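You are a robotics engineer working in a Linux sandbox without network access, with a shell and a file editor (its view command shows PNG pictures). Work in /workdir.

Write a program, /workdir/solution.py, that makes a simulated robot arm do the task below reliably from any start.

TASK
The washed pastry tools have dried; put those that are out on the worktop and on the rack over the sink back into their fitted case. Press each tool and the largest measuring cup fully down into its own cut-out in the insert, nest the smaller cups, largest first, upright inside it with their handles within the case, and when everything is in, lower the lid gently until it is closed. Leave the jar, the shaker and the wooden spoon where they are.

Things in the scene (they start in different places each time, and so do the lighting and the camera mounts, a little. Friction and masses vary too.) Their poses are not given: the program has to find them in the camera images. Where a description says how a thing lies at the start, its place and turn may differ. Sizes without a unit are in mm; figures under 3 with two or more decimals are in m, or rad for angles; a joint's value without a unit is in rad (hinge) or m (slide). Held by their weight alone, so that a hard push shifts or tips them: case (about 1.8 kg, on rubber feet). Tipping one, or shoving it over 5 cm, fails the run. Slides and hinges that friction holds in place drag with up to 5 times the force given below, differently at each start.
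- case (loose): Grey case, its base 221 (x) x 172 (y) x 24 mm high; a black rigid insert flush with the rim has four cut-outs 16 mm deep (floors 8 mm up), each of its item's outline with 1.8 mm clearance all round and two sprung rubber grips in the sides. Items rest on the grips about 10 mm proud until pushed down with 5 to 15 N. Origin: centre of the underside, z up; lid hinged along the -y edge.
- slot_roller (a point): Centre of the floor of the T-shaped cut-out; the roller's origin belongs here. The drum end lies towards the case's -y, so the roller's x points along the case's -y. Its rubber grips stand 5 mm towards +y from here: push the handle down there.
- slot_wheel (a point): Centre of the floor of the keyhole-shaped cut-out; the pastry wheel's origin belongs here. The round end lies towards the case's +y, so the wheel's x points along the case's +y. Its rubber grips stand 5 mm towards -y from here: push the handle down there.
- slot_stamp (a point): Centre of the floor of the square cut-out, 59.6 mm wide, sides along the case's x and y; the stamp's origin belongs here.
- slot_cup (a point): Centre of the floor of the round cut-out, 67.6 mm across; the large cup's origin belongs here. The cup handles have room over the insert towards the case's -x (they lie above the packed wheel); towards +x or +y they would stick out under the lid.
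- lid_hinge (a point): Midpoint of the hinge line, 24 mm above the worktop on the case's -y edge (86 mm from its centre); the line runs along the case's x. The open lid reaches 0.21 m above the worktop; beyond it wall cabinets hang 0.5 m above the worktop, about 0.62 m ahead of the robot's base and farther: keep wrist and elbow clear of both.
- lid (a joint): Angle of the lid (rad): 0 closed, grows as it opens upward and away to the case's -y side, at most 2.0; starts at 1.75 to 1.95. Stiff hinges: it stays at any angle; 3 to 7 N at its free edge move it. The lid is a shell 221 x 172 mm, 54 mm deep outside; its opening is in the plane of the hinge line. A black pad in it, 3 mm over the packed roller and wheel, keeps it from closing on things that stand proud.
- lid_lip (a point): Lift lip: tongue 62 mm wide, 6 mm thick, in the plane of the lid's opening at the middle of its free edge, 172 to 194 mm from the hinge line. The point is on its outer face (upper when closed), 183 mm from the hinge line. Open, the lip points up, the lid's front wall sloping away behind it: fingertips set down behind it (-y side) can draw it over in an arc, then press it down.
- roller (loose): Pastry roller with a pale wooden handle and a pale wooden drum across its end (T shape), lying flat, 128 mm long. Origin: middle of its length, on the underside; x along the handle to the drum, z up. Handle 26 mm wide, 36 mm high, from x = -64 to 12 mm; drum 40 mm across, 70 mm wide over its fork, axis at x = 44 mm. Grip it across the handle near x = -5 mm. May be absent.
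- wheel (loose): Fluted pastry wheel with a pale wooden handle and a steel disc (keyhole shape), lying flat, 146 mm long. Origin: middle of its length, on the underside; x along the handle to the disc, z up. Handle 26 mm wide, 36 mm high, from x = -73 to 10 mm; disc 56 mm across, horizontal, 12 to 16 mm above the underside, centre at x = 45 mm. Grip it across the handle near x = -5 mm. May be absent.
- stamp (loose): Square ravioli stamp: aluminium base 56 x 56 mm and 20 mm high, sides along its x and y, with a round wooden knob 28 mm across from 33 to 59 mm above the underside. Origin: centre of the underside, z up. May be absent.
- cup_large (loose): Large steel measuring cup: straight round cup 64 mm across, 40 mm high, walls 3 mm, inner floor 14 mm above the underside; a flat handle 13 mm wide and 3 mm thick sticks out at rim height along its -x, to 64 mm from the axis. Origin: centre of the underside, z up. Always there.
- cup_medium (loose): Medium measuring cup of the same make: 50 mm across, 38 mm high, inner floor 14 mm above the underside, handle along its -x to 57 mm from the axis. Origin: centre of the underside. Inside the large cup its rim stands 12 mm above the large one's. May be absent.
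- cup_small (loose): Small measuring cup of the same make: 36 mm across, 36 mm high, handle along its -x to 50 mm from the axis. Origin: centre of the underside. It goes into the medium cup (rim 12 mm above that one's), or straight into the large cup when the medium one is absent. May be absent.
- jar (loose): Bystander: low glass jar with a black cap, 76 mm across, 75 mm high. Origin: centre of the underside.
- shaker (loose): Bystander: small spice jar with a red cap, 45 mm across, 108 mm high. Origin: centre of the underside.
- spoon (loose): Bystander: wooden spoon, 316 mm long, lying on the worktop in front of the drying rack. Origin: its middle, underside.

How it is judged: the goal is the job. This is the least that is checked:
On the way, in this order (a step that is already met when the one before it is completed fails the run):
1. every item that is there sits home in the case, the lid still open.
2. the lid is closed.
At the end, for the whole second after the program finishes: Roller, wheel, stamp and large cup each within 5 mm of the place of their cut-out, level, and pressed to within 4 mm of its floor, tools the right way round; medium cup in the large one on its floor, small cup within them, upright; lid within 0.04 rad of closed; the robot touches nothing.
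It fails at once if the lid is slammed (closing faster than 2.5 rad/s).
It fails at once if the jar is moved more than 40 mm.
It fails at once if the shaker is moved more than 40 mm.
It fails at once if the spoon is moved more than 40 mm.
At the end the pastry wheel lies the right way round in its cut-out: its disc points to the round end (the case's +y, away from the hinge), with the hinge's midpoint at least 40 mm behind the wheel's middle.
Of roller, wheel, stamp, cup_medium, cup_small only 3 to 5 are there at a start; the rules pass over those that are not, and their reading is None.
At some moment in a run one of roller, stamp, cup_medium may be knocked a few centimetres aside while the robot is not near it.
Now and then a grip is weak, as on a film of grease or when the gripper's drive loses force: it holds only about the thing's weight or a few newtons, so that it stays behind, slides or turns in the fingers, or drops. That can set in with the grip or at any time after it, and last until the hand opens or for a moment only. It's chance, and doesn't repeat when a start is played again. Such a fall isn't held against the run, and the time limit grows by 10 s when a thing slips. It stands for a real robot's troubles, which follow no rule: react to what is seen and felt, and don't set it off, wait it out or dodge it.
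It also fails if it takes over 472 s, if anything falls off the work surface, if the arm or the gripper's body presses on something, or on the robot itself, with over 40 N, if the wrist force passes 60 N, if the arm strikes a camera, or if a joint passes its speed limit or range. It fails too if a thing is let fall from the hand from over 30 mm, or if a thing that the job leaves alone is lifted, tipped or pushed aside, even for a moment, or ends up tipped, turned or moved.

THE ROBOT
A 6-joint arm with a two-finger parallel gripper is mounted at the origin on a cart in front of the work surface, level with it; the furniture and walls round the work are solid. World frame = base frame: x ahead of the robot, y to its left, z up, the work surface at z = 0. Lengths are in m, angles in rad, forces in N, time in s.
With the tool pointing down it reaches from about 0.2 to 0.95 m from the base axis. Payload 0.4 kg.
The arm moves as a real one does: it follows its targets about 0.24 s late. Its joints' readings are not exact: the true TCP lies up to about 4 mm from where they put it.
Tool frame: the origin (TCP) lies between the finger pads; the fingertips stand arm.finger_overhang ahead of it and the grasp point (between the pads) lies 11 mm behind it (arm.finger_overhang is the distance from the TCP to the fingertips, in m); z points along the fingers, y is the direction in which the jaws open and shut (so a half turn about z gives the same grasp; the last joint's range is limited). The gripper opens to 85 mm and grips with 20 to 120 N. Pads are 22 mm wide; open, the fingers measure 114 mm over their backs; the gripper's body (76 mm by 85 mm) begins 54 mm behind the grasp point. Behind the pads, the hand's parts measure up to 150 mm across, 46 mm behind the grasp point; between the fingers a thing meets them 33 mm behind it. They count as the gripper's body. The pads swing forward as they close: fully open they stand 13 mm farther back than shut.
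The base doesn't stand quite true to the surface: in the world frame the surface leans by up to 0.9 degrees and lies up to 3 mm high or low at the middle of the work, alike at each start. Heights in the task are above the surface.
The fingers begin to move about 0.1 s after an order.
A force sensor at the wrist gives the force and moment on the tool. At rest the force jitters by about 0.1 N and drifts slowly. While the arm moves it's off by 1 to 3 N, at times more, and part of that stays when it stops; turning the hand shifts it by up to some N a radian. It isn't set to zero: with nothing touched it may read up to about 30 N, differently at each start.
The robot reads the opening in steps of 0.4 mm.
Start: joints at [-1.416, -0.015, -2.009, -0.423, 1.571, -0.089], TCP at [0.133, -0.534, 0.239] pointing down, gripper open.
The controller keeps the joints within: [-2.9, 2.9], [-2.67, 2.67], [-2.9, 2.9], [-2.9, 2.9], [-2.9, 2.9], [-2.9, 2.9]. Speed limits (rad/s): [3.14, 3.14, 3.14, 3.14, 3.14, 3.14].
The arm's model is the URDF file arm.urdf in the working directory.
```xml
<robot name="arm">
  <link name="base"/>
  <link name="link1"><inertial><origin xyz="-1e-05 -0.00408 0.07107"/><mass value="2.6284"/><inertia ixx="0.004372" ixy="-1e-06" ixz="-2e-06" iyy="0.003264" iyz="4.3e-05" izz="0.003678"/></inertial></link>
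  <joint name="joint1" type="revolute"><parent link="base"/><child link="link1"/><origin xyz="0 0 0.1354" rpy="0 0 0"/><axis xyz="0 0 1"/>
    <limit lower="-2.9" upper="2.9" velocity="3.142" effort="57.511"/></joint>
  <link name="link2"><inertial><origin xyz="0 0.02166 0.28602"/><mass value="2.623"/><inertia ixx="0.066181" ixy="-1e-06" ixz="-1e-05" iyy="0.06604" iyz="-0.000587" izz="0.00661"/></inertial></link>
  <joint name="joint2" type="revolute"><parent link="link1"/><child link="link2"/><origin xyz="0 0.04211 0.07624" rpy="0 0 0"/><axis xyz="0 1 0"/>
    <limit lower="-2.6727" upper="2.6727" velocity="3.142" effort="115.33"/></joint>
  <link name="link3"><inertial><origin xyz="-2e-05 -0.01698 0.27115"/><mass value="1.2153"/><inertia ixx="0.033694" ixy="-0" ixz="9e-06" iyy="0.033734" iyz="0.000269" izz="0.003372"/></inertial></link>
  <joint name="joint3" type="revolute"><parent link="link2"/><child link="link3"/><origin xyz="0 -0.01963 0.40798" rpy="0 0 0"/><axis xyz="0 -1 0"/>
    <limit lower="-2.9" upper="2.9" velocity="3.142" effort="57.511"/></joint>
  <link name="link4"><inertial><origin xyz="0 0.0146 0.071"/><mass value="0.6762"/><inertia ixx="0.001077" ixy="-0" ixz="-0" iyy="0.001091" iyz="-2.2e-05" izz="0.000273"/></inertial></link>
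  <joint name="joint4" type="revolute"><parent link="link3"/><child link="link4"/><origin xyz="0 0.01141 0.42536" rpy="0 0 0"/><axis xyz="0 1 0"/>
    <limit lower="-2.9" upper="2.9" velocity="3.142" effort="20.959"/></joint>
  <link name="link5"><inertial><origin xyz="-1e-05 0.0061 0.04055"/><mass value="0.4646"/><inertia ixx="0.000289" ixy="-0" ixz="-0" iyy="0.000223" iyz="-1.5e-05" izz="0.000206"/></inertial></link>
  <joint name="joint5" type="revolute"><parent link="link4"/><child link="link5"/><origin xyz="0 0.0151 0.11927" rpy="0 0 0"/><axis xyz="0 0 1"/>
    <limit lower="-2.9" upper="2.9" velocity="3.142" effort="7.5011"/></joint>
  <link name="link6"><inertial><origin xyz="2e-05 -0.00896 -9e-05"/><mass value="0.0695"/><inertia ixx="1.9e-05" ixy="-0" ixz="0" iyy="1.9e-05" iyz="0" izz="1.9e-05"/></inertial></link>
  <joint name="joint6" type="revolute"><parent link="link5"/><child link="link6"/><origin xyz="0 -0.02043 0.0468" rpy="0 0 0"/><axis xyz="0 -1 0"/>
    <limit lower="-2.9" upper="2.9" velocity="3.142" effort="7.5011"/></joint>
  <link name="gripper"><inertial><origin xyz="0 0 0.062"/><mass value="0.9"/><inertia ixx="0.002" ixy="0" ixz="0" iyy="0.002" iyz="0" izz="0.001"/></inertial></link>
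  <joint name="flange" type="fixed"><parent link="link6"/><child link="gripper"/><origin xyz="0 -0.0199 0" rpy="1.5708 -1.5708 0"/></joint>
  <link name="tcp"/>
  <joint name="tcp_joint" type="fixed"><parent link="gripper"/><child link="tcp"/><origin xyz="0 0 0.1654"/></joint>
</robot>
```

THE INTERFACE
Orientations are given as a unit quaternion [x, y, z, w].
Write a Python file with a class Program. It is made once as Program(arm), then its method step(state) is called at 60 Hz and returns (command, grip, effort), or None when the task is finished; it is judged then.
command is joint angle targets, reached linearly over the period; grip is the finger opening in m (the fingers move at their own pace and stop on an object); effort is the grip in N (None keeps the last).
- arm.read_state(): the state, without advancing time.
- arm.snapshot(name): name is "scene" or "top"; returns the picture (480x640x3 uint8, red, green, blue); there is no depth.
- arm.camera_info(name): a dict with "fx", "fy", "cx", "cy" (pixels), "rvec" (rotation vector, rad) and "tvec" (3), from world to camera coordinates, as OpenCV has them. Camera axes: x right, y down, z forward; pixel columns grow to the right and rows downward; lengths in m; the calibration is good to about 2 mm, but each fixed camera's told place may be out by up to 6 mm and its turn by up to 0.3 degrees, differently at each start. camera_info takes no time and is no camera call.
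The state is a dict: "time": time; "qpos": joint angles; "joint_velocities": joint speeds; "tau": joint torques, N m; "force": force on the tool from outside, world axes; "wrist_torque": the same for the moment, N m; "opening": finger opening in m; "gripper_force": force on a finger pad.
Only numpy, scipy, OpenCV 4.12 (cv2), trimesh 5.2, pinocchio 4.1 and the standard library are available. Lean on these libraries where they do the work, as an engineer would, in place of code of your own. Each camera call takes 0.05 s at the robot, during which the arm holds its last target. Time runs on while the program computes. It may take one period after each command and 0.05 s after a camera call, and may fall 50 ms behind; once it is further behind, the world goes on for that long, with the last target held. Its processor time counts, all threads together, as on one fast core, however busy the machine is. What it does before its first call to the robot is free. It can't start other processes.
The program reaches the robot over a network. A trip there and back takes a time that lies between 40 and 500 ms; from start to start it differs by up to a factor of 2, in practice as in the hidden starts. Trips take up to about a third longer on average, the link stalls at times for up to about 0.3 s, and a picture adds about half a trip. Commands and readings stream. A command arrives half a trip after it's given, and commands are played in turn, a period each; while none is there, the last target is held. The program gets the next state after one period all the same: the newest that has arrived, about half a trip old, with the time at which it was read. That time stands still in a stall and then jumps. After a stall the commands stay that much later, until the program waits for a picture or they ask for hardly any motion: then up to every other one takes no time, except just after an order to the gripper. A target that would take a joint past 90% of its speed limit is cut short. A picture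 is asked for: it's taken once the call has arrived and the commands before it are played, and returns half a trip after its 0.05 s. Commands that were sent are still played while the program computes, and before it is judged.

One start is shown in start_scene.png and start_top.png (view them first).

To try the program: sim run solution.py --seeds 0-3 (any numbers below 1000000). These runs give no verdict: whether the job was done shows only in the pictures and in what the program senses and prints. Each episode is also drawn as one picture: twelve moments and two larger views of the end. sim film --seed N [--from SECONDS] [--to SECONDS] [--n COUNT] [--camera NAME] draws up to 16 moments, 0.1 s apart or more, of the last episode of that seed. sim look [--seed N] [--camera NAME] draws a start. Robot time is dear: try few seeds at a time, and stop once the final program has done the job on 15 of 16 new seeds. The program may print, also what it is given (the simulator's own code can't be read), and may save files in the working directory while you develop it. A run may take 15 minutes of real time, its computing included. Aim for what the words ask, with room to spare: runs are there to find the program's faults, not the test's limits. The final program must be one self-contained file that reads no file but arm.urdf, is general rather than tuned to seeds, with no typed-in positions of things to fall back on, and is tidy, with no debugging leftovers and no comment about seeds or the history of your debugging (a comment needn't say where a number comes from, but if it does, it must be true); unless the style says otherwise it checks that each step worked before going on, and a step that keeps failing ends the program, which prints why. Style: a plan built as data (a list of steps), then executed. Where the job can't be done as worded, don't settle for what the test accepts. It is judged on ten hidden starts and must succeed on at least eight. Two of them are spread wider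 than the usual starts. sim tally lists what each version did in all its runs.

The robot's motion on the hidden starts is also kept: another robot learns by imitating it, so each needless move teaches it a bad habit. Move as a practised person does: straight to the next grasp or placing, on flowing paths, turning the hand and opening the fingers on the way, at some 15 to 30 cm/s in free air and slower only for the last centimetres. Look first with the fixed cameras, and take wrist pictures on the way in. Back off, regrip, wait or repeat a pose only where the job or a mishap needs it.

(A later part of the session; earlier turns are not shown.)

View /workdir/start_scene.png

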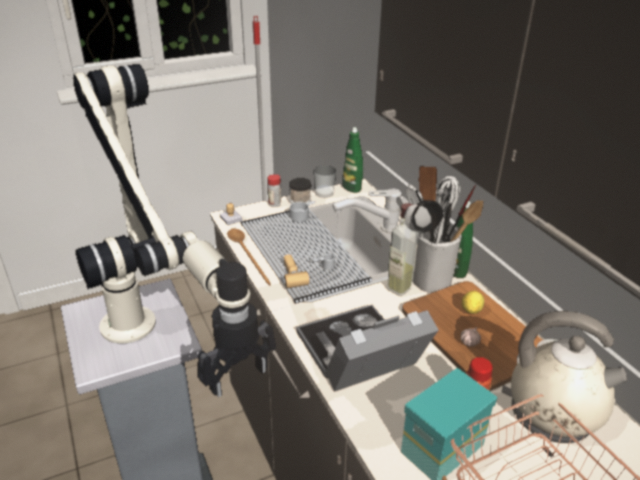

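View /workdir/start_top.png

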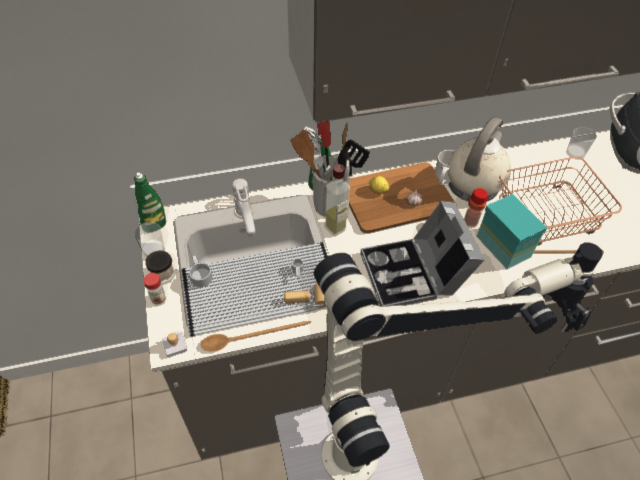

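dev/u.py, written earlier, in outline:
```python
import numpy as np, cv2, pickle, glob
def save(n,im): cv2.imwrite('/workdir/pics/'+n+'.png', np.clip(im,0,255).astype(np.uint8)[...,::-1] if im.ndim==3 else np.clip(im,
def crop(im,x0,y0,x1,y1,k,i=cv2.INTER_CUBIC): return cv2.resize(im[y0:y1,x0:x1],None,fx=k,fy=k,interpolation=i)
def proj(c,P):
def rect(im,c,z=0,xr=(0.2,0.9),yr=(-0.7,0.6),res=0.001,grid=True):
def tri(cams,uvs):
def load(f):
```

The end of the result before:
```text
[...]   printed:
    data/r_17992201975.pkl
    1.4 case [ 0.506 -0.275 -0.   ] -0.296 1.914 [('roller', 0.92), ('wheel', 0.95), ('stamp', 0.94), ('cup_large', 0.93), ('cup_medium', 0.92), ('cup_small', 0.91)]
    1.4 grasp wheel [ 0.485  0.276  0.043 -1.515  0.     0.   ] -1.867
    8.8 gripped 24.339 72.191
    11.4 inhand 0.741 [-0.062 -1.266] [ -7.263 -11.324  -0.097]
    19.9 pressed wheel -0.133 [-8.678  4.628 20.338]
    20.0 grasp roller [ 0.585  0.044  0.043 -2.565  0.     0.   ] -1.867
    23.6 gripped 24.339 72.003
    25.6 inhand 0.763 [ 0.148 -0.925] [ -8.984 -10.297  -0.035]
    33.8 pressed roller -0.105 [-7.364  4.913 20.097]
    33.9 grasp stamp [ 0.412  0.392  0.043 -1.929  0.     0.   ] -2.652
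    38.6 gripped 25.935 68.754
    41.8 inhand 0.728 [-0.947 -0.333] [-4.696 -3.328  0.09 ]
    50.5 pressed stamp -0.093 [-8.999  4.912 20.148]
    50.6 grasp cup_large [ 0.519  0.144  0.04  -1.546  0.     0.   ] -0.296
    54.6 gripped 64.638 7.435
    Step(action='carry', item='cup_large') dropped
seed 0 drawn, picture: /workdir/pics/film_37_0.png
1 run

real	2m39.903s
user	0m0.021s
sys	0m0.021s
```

```bash
cd /workdir; cat > dev/show.py <<'E'
import sys; sys.path.insert(0,'dev')
from u import *
a=sys.argv[1]; d=load(int(a) if len(a)<5 else glob.glob('data/r_*%s.pkl'%a)[0]); L=d['log']
if sys.argv[2]=='ev':
    for e in d['ev']: print('%.1f'%e[0],e[1],*e[2])
elif sys.argv[2]=='shots':
    S=d['shots'][int(sys.argv[3]):int(sys.argv[4])]
    t=[(crop(s['im'],130,130,490,370,1.6) if s['n']=='top' else crop(s['im'],190,190,460,370,32/15)) for s in S]
    for x,s in zip(t,S): cv2.putText(x,'%.1f %s'%(s['st']['time'],s['step']),(5,15),0,.5,(255,0,0))
    t+=[t[0]*0]*(-len(t)%3); save('a',np.vstack([np.hstack(t[i:i+3]) for i in range(0,len(t),3)]))
else:
    t0,t1=map(float,sys.argv[2:4]); X=[l for l in L if t0<=l['time']<=t1]
    for l in X[::int(sys.argv[4])]: print('%.2f'%l['time'],'tgt',l['tgt'][:3]*1e3,'pos',l['pos']*1e3,'F',(l['force']-X[0]['force']).round(1),'M',l['wrist_torque']-X[0]['wrist_torque'],'%.1f %.0f'%(l['opening']*1e3,l['gripper_force']))
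E
python3 dev/show.py -1 ev | grep -v step; python3 dev/show.py -1 12.5 21 12;python3 dev/show.py -1 53.5 60 6; python3 dev/show.py -1 shots 2 17
```

View /workdir/pics/a.png

```text
1.4 95 wrist top 0.8936789631843567 [ 1.   -0.89]
1.4 95 wrist scene 0.90144944190979 [-0.84 -2.3 ]
1.4 95 case [ 0.51 -0.28 -0.  ] -0.2960661739137895 1.9142614851661555 [('roller', 0.92), ('wheel', 0.95), ('stamp', 0.94), ('cup_large', 0.93), ('cup_medium', 0.92), ('cup_small', 0.91)]
1.4 95 grasp wheel [ 0.49  0.28  0.04 -1.52  0.    0.  ] -1.866862500708686
8.2 294 wrist top 0.8889652192592621 [ 0.56 -1.19]
8.8 302 gripped 24.339 72.19146251678467
8.8 302 held [-1.42  0.   -9.86] [-1.42 -2.67 -9.87]
11.4 459 wrist scene 0.886553168296814 [0.65 0.79]
11.4 459 wrist top 0.9294122755527496 [-0.06  0.15]
11.4 459 inhand 0.7414255440235138 [-0.06 -1.27] [ -7.26 -11.32  -0.1 ]
13.7 528 home [ 0.5  -0.28  0.04 -1.87  0.    0.  ]
19.9 903 pressed wheel -0.1325107850029955 [-8.68  4.63 20.34]
20.0 909 grasp roller [ 0.59  0.04  0.04 -2.57  0.    0.  ] -1.8668625007086859
23.0 1060 wrist top 0.8549199402332306 [0.02 0.22]
23.6 1068 gripped 24.339 72.00305700302124
23.6 1068 held [-0.29  0.   -8.12] [-0.29 -0.23 -8.13]
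25.6 1184 wrist scene 0.8907979726791382 [ 0.28 -0.04]
25.6 1184 wrist top 0.9109566807746887 [-0.05  0.01]
25.6 1184 inhand 0.7626544237136841 [ 0.15 -0.92] [ -8.98 -10.3   -0.03]
27.7 1252 home [ 0.45 -0.26  0.04 -1.87  0.    0.  ]
33.8 1617 pressed roller -0.10459398562333994 [-7.36  4.91 20.1 ]
33.9 1623 grasp stamp [ 0.41  0.39  0.04 -1.93  0.    0.  ] -2.6522606641061346
37.9 1835 wrist top 0.9012944102287292 [ 0.05 -0.19]
38.6 1843 gripped 25.935 68.75414729118347
38.6 1843 held [ 0.62  0.   -8.64] [ 0.62 -0.5  -8.65]
41.8 2037 wrist scene 0.8695919811725616 [-0.09  0.19]
41.8 2037 wrist top 0.8960250616073608 [ 0.01 -0.04]
41.8 2037 inhand 0.7277360558509827 [-0.95 -0.33] [-4.7  -3.33  0.09]
44.0 2106 home [ 0.56 -0.32  0.05 -2.65  0.    0.  ]
50.5 2494 pressed stamp -0.09288612512328015 [-9.    4.91 20.15]
50.6 2500 grasp cup_large [ 0.52  0.14  0.04 -1.55  0.    0.  ] -0.29606617391378975
53.9 2670 wrist top 0.8274341225624084 [0.09 0.33]
54.6 2681 gripped 64.638 7.4353198846802115
54.6 2681 held [-0.16  0.   -2.5 ] [-0.16 -0.54 -2.5 ]
57.0 2822 wrist scene 0.8869918882846832 [-0.14  0.07]
57.0 2822 wrist top 0.9147721230983734 [-0.05  0.08]
12.53 tgt [ 522.33 -204.49  112.52] pos [ 522.32 -204.49  112.51] F [0. 0. 0.] M [0. 0. 0.] 24.3 71
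12.73 tgt [ 518.86 -215.68  110.37] pos [ 522.34 -204.5   112.52] F [-0.1 -0.1 -0.1] M [ 0.    0.   -0.01] 24.3 71
12.93 tgt [ 504.83 -260.94  100.71] pos [ 522.32 -204.53  112.54] F [-0.1 -0.  -0.1] M [ 0.01  0.   -0.01] 24.3 71
13.13 tgt [ 498.73 -280.59   84.14] pos [ 520.77 -209.36  110.6 ] F [0.3 1.  0.6] M [ 0.16 -0.04 -0.03] 24.3 71
13.33 tgt [ 498.66 -280.81   64.74] pos [ 508.98 -248.79  102.94] F [ 0.4 -0.2  0.2] M [-0.02  0.01  0.01] 24.3 71
13.53 tgt [ 498.66 -280.81   56.02] pos [ 499.83 -277.77   88.65] F [-0.7  0.  -0.6] M [-0.07  0.06 -0.02] 24.3 71
13.73 tgt [ 498.66 -280.81   55.5 ] pos [ 500.12 -281.45   70.88] F [-0.3 -0.2  0.1] M [-0.02 -0.01  0.  ] 24.3 71
13.93 tgt [ 498.66 -280.81   54.7 ] pos [ 499.08 -280.71   58.31] F [-0.5 -0.5 -0.1] M [-0.01  0.02 -0.02] 24.3 71
14.13 tgt [ 498.66 -280.81   53.9 ] pos [ 499.1  -280.77   56.31] F [-0.1 -0.2  0.1] M [-0.01  0.02 -0.01] 24.3 71
14.33 tgt [ 498.66 -280.81   53.1 ] pos [ 498.84 -280.83   55.15] F [-0.1 -0.3  0.2] M [-0.01  0.01 -0.01] 24.3 71
14.53 tgt [ 498.66 -280.81   52.3 ] pos [ 498.71 -280.83   54.2 ] F [ 0.1 -0.3  0.4] M [-0.    0.01  0.  ] 24.3 71
14.73 tgt [ 498.66 -280.81   51.5 ] pos [ 498.68 -280.84   53.33] F [-0.1 -0.4  0.1] M [-0.01  0.   -0.02] 24.3 71
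14.93 tgt [ 498.66 -280.81   50.7 ] pos [ 498.67 -280.82   52.51] F [ 0.  -0.4  0. ] M [-0.02  0.   -0.01] 24.3 71
15.13 tgt [ 498.66 -280.81   49.9 ] pos [ 498.66 -280.82   51.7 ] F [-0.4 -0.3  0.3] M [-0.03  0.03 -0.02] 24.3 71
15.33 tgt [ 498.66 -280.81   49.1 ] pos [ 498.66 -280.83   50.9 ] F [-0.2 -0.3  0.1] M [-0.01  0.01 -0.01] 24.3 71
15.53 tgt [ 498.66 -280.81   48.3 ] pos [ 498.66 -280.8    50.1 ] F [-0.3 -0.5  0.1] M [-0.01  0.02 -0.01] 24.3 71
15.73 tgt [ 498.66 -280.81   47.5 ] pos [ 498.65 -280.82   49.3 ] F [ 0.3 -0.2  0.2] M [-0.02 -0.   -0.01] 24.3 71
15.93 tgt [ 498.66 -280.81   46.7 ] pos [ 498.65 -280.8    48.49] F [ 0.  -0.1  0.1] M [-0.01  0.01 -0.01] 24.3 71
16.13 tgt [ 498.66 -280.81   45.9 ] pos [ 498.66 -280.83   47.71] F [-0.2 -0.2  0.1] M [-0.    0.01 -0.02] 24.3 71
16.33 tgt [ 498.66 -280.81   45.1 ] pos [ 498.66 -280.82   46.9 ] F [-0.2 -0.3  0.4] M [-0.01  0.   -0.01] 24.3 71
16.53 tgt [ 498.66 -280.81   44.3 ] pos [ 498.66 -280.83   46.1 ] F [-0.2 -0.2  0.3] M [ 0.    0.02 -0.02] 24.3 71
16.73 tgt [ 498.66 -280.81   43.5 ] pos [ 498.73 -280.86   45.38] F [0.  0.  0.5] M [-0.01 -0.    0.  ] 24.3 71
16.93 tgt [ 498.66 -280.81   42.7 ] pos [ 498.93 -280.98   44.83] F [ 0.5 -0.7  1. ] M [-0.03 -0.05 -0.01] 24.3 71
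17.13 tgt [ 498.66 -280.81   41.9 ] pos [ 499.22 -281.     44.26] F [ 0.7 -0.6  1.9] M [-0.08 -0.12 -0.03] 24.3 71
17.33 tgt [ 498.66 -280.81   41.1 ] pos [ 499.46 -280.95   43.65] F [ 0.9 -1.   2.6] M [-0.1  -0.17  0.01] 24.3 72
17.53 tgt [ 498.66 -280.81   40.3 ] pos [ 499.58 -280.99   43.11] F [-0.1 -0.6  5.3] M [-0.01 -0.01 -0.02] 24.3 72
17.73 tgt [ 498.66 -280.81   39.5 ] pos [ 499.71 -281.1    42.76] F [-2.5  1.   9.5] M [ 0.27  0.43 -0.01] 24.3 73
17.93 tgt [ 498.66 -280.81   38.7 ] pos [ 499.83 -281.15   42.33] F [-2.9  1.4 11. ] M [ 0.33  0.5  -0.02] 24.3 73
18.13 tgt [ 498.66 -280.81   37.9 ] pos [ 499.97 -281.2    41.68] F [-2.2  1.1 11. ] M [ 0.28  0.41 -0.01] 24.3 73
18.33 tgt [ 498.66 -280.81   37.1 ] pos [ 500.1  -281.23   40.93] F [-1.1  0.1  9.1] M [ 0.18  0.26 -0.02] 24.3 72
18.53 tgt [ 498.66 -280.81   36.3 ] pos [ 500.17 -281.3    40.13] F [-1.   0.2 10.2] M [ 0.14  0.21 -0.01] 24.3 73
18.73 tgt [ 498.66 -280.81   35.5 ] pos [ 499.9  -281.22   38.99] F [-0.9  0.3  7.9] M [ 0.09  0.16 -0.03] 24.3 72
18.93 tgt [ 498.66 -280.81   34.7 ] pos [ 499.87 -281.23   38.16] F [ 0.1 -0.3  7.3] M [ 0.03  0.05 -0.03] 24.3 72
19.13 tgt [ 498.66 -280.81   33.9 ] pos [ 499.81 -281.31   37.26] F [-1.1  0.   8.6] M [ 0.14  0.17 -0.  ] 24.3 72
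19.33 tgt [ 498.66 -280.81   33.1 ] pos [ 499.97 -281.42   36.74] F [-2.2  0.1  9.5] M [0.21 0.27 0.01] 24.3 72
19.53 tgt [ 498.66 -280.81   32.3 ] pos [ 500.13 -281.52   36.3 ] F [-3.6  0.8 12.2] M [0.4  0.52 0.03] 24.3 73
19.73 tgt [ 498.66 -280.81   31.5 ] pos [ 500.18 -281.6    35.89] F [-6.   2.3 16.1] M [0.69 0.94 0.01] 24.3 73
19.93 tgt [ 498.66 -280.81   30.83] pos [ 500.26 -281.59   35.69] F [-9.2  4.9 20.7] M [ 1.13  1.59 -0.01] 24.3 74
20.63 tgt [ 498.66 -280.81   32.45] pos [ 499.89 -279.89   31.6 ] F [ 1.2 -0.9  9.2] M [-0.03 -0.04 -0.  ] 37.9 4
20.83 tgt [ 498.74 -280.37   64.75] pos [ 499.9  -279.89   31.61] F [ 1.1 -0.6  9.7] M [-0.02 -0.04 -0.  ] 37.9 4
53.50 tgt [519.46 143.7   41.59] pos [520.96 123.02  91.88] F [0. 0. 0.] M [0. 0. 0.] 85.0 0
53.60 tgt [519.46 143.7   40.06] pos [520.22 135.99  83.21] F [ 0.6  0.5 -1.2] M [-0.05  0.02 -0.  ] 85.0 0
53.70 tgt [519.46 143.7   40.03] pos [521.55 141.24  71.35] F [ 1.7  0.8 -0.1] M [-0.06  0.01 -0.01] 85.0 0
53.80 tgt [519.46 143.7   40.03] pos [521.31 142.88  57.84] F [ 1.   0.1 -1.2] M [-0.07  0.01  0.02] 85.0 0
53.90 tgt [519.46 143.7   40.03] pos [520.82 143.35  48.15] F [ 1.1 -0.2 -0.7] M [-0.08 -0.01 -0.  ] 85.0 0
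54.50 tgt [519.38 143.75  39.96] pos [520.62 143.77  41.29] F [ 1.4 -0.  -1.3] M [-0.1   0.    0.02] 64.2 24
54.60 tgt [519.38 143.75  39.96] pos [520.17 143.67  40.69] F [ 1.4 -0.3  0.2] M [-0.07 -0.01  0.02] 64.6 8
54.70 tgt [519.38 143.75  40.32] pos [519.55 143.69  40.08] F [ 1.2 -0.2 -0.2] M [-0.09  0.03  0.02] 63.0 2
54.80 tgt [519.39 143.75  44.84] pos [519.46 143.76  39.99] F [ 1.5 -0.2 -0.1] M [-0.07 -0.01 -0.01] 62.2 8
54.90 tgt [519.39 143.75  57.73] pos [519.44 143.76  39.96] F [1.6 0.  0.2] M [-0.07 -0.03  0.01] 62.2 8
55.00 tgt [519.58 142.48  75.78] pos [519.42 143.77  39.95] F [ 1.6 -0.   0.4] M [-0.09 -0.03  0.03] 62.2 8
55.10 tgt [520.96 133.27  89.71] pos [519.21 143.73  39.79] F [ 1.6 -0.2  0.3] M [-0.06 -0.06  0.01] 62.2 8
55.20 tgt [524.14 111.96  95.67] pos [517.76 143.42  40.77] F [ 1.4 -0.1 -2.2] M [-0.09 -0.02  0.02] 62.2 7
55.30 tgt [528.3   84.05  97.28] pos [516.37 142.99  49.22] F [ 1.3 -1.2 -1.6] M [-0.1  -0.02  0.01] 62.2 5
55.40 tgt [532.57  55.38  98.39] pos [516.48 142.78  64.31] F [ 1.3 -0.1  0.5] M [-0.08  0.01  0.  ] 56.7 0
55.50 tgt [536.84  26.72  99.51] pos [518.06 137.5   79.28] F [1.2 0.7 1.2] M [-0.    0.01  0.01] 41.5 0
55.60 tgt [541.12  -1.94 100.63] pos [520.76 121.75  88.36] F [ 1.2 -0.   0. ] M [-0.04  0.02  0.  ] 25.5 0
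55.70 tgt [545.39 -30.6  101.74] pos [524.7   98.1   92.58] F [ 1.4 -0.3 -1.2] M [-0.1   0.02  0.  ] 9.6 0
55.80 tgt [549.66 -59.26 102.86] pos [528.41  71.17  94.19] F [ 0.7  0.9 -1.6] M [-0.13  0.02  0.02] 0.0 0
55.90 tgt [553.94 -87.92 103.97] pos [532.5   43.25  95.55] F [ 1.5  0.2 -0.4] M [-0.16  0.03 -0.01] 0.0 0
56.00 tgt [ 558.21 -116.59  105.09] pos [537.23  14.98  98.21] F [ 0.5 -0.1  0.1] M [-0.17  0.05 -0.01] 0.0 0
56.10 tgt [ 562.48 -145.25  106.2 ] pos [541.77 -13.45  99.98] F [ 0.9 -0.9 -0.4] M [-0.2   0.05 -0.01] 0.0 0
56.20 tgt [ 566.75 -173.91  107.32] pos [546.13 -41.94 101.24] F [ 0.1 -0.3 -1.5] M [-0.2   0.05 -0.04] 0.0 0
56.30 tgt [ 571.02 -202.56  108.44] pos [550.52 -70.42 102.39] F [-0.1 -0.1 -2.4] M [-0.23  0.03 -0.04] 0.0 0
56.40 tgt [ 575.05 -229.54  109.49] pos [554.9  -98.95 103.52] F [ 0.5 -0.6 -0.2] M [-0.25  0.03 -0.06] 0.0 0
56.50 tgt [ 577.77 -247.81  110.2 ] pos [ 559.27 -127.49  104.64] F [ 0.1 -0.8  0.1] M [-0.27  0.04 -0.05] 0.0 0
56.60 tgt [ 578.71 -254.11  110.44] pos [ 563.68 -156.04  105.78] F [ 0.5  0.  -1.5] M [-0.3   0.01 -0.07] 0.0 0
56.70 tgt [ 578.78 -254.61  110.46] pos [ 568.05 -184.6   106.9 ] F [0.7 0.1 0.1] M [-0.3   0.01 -0.06] 0.0 0
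56.80 tgt [ 578.78 -254.61  110.46] pos [ 571.93 -212.8   108.04] F [ 0.1 -2.4 -0.6] M [-0.35 -0.01 -0.09] 0.0 0
56.90 tgt [ 578.78 -254.61  110.46] pos [ 573.84 -236.96  109.  ] F [ 0.  -1.8  0.5] M [-0.48  0.01 -0.11] 0.0 0
```

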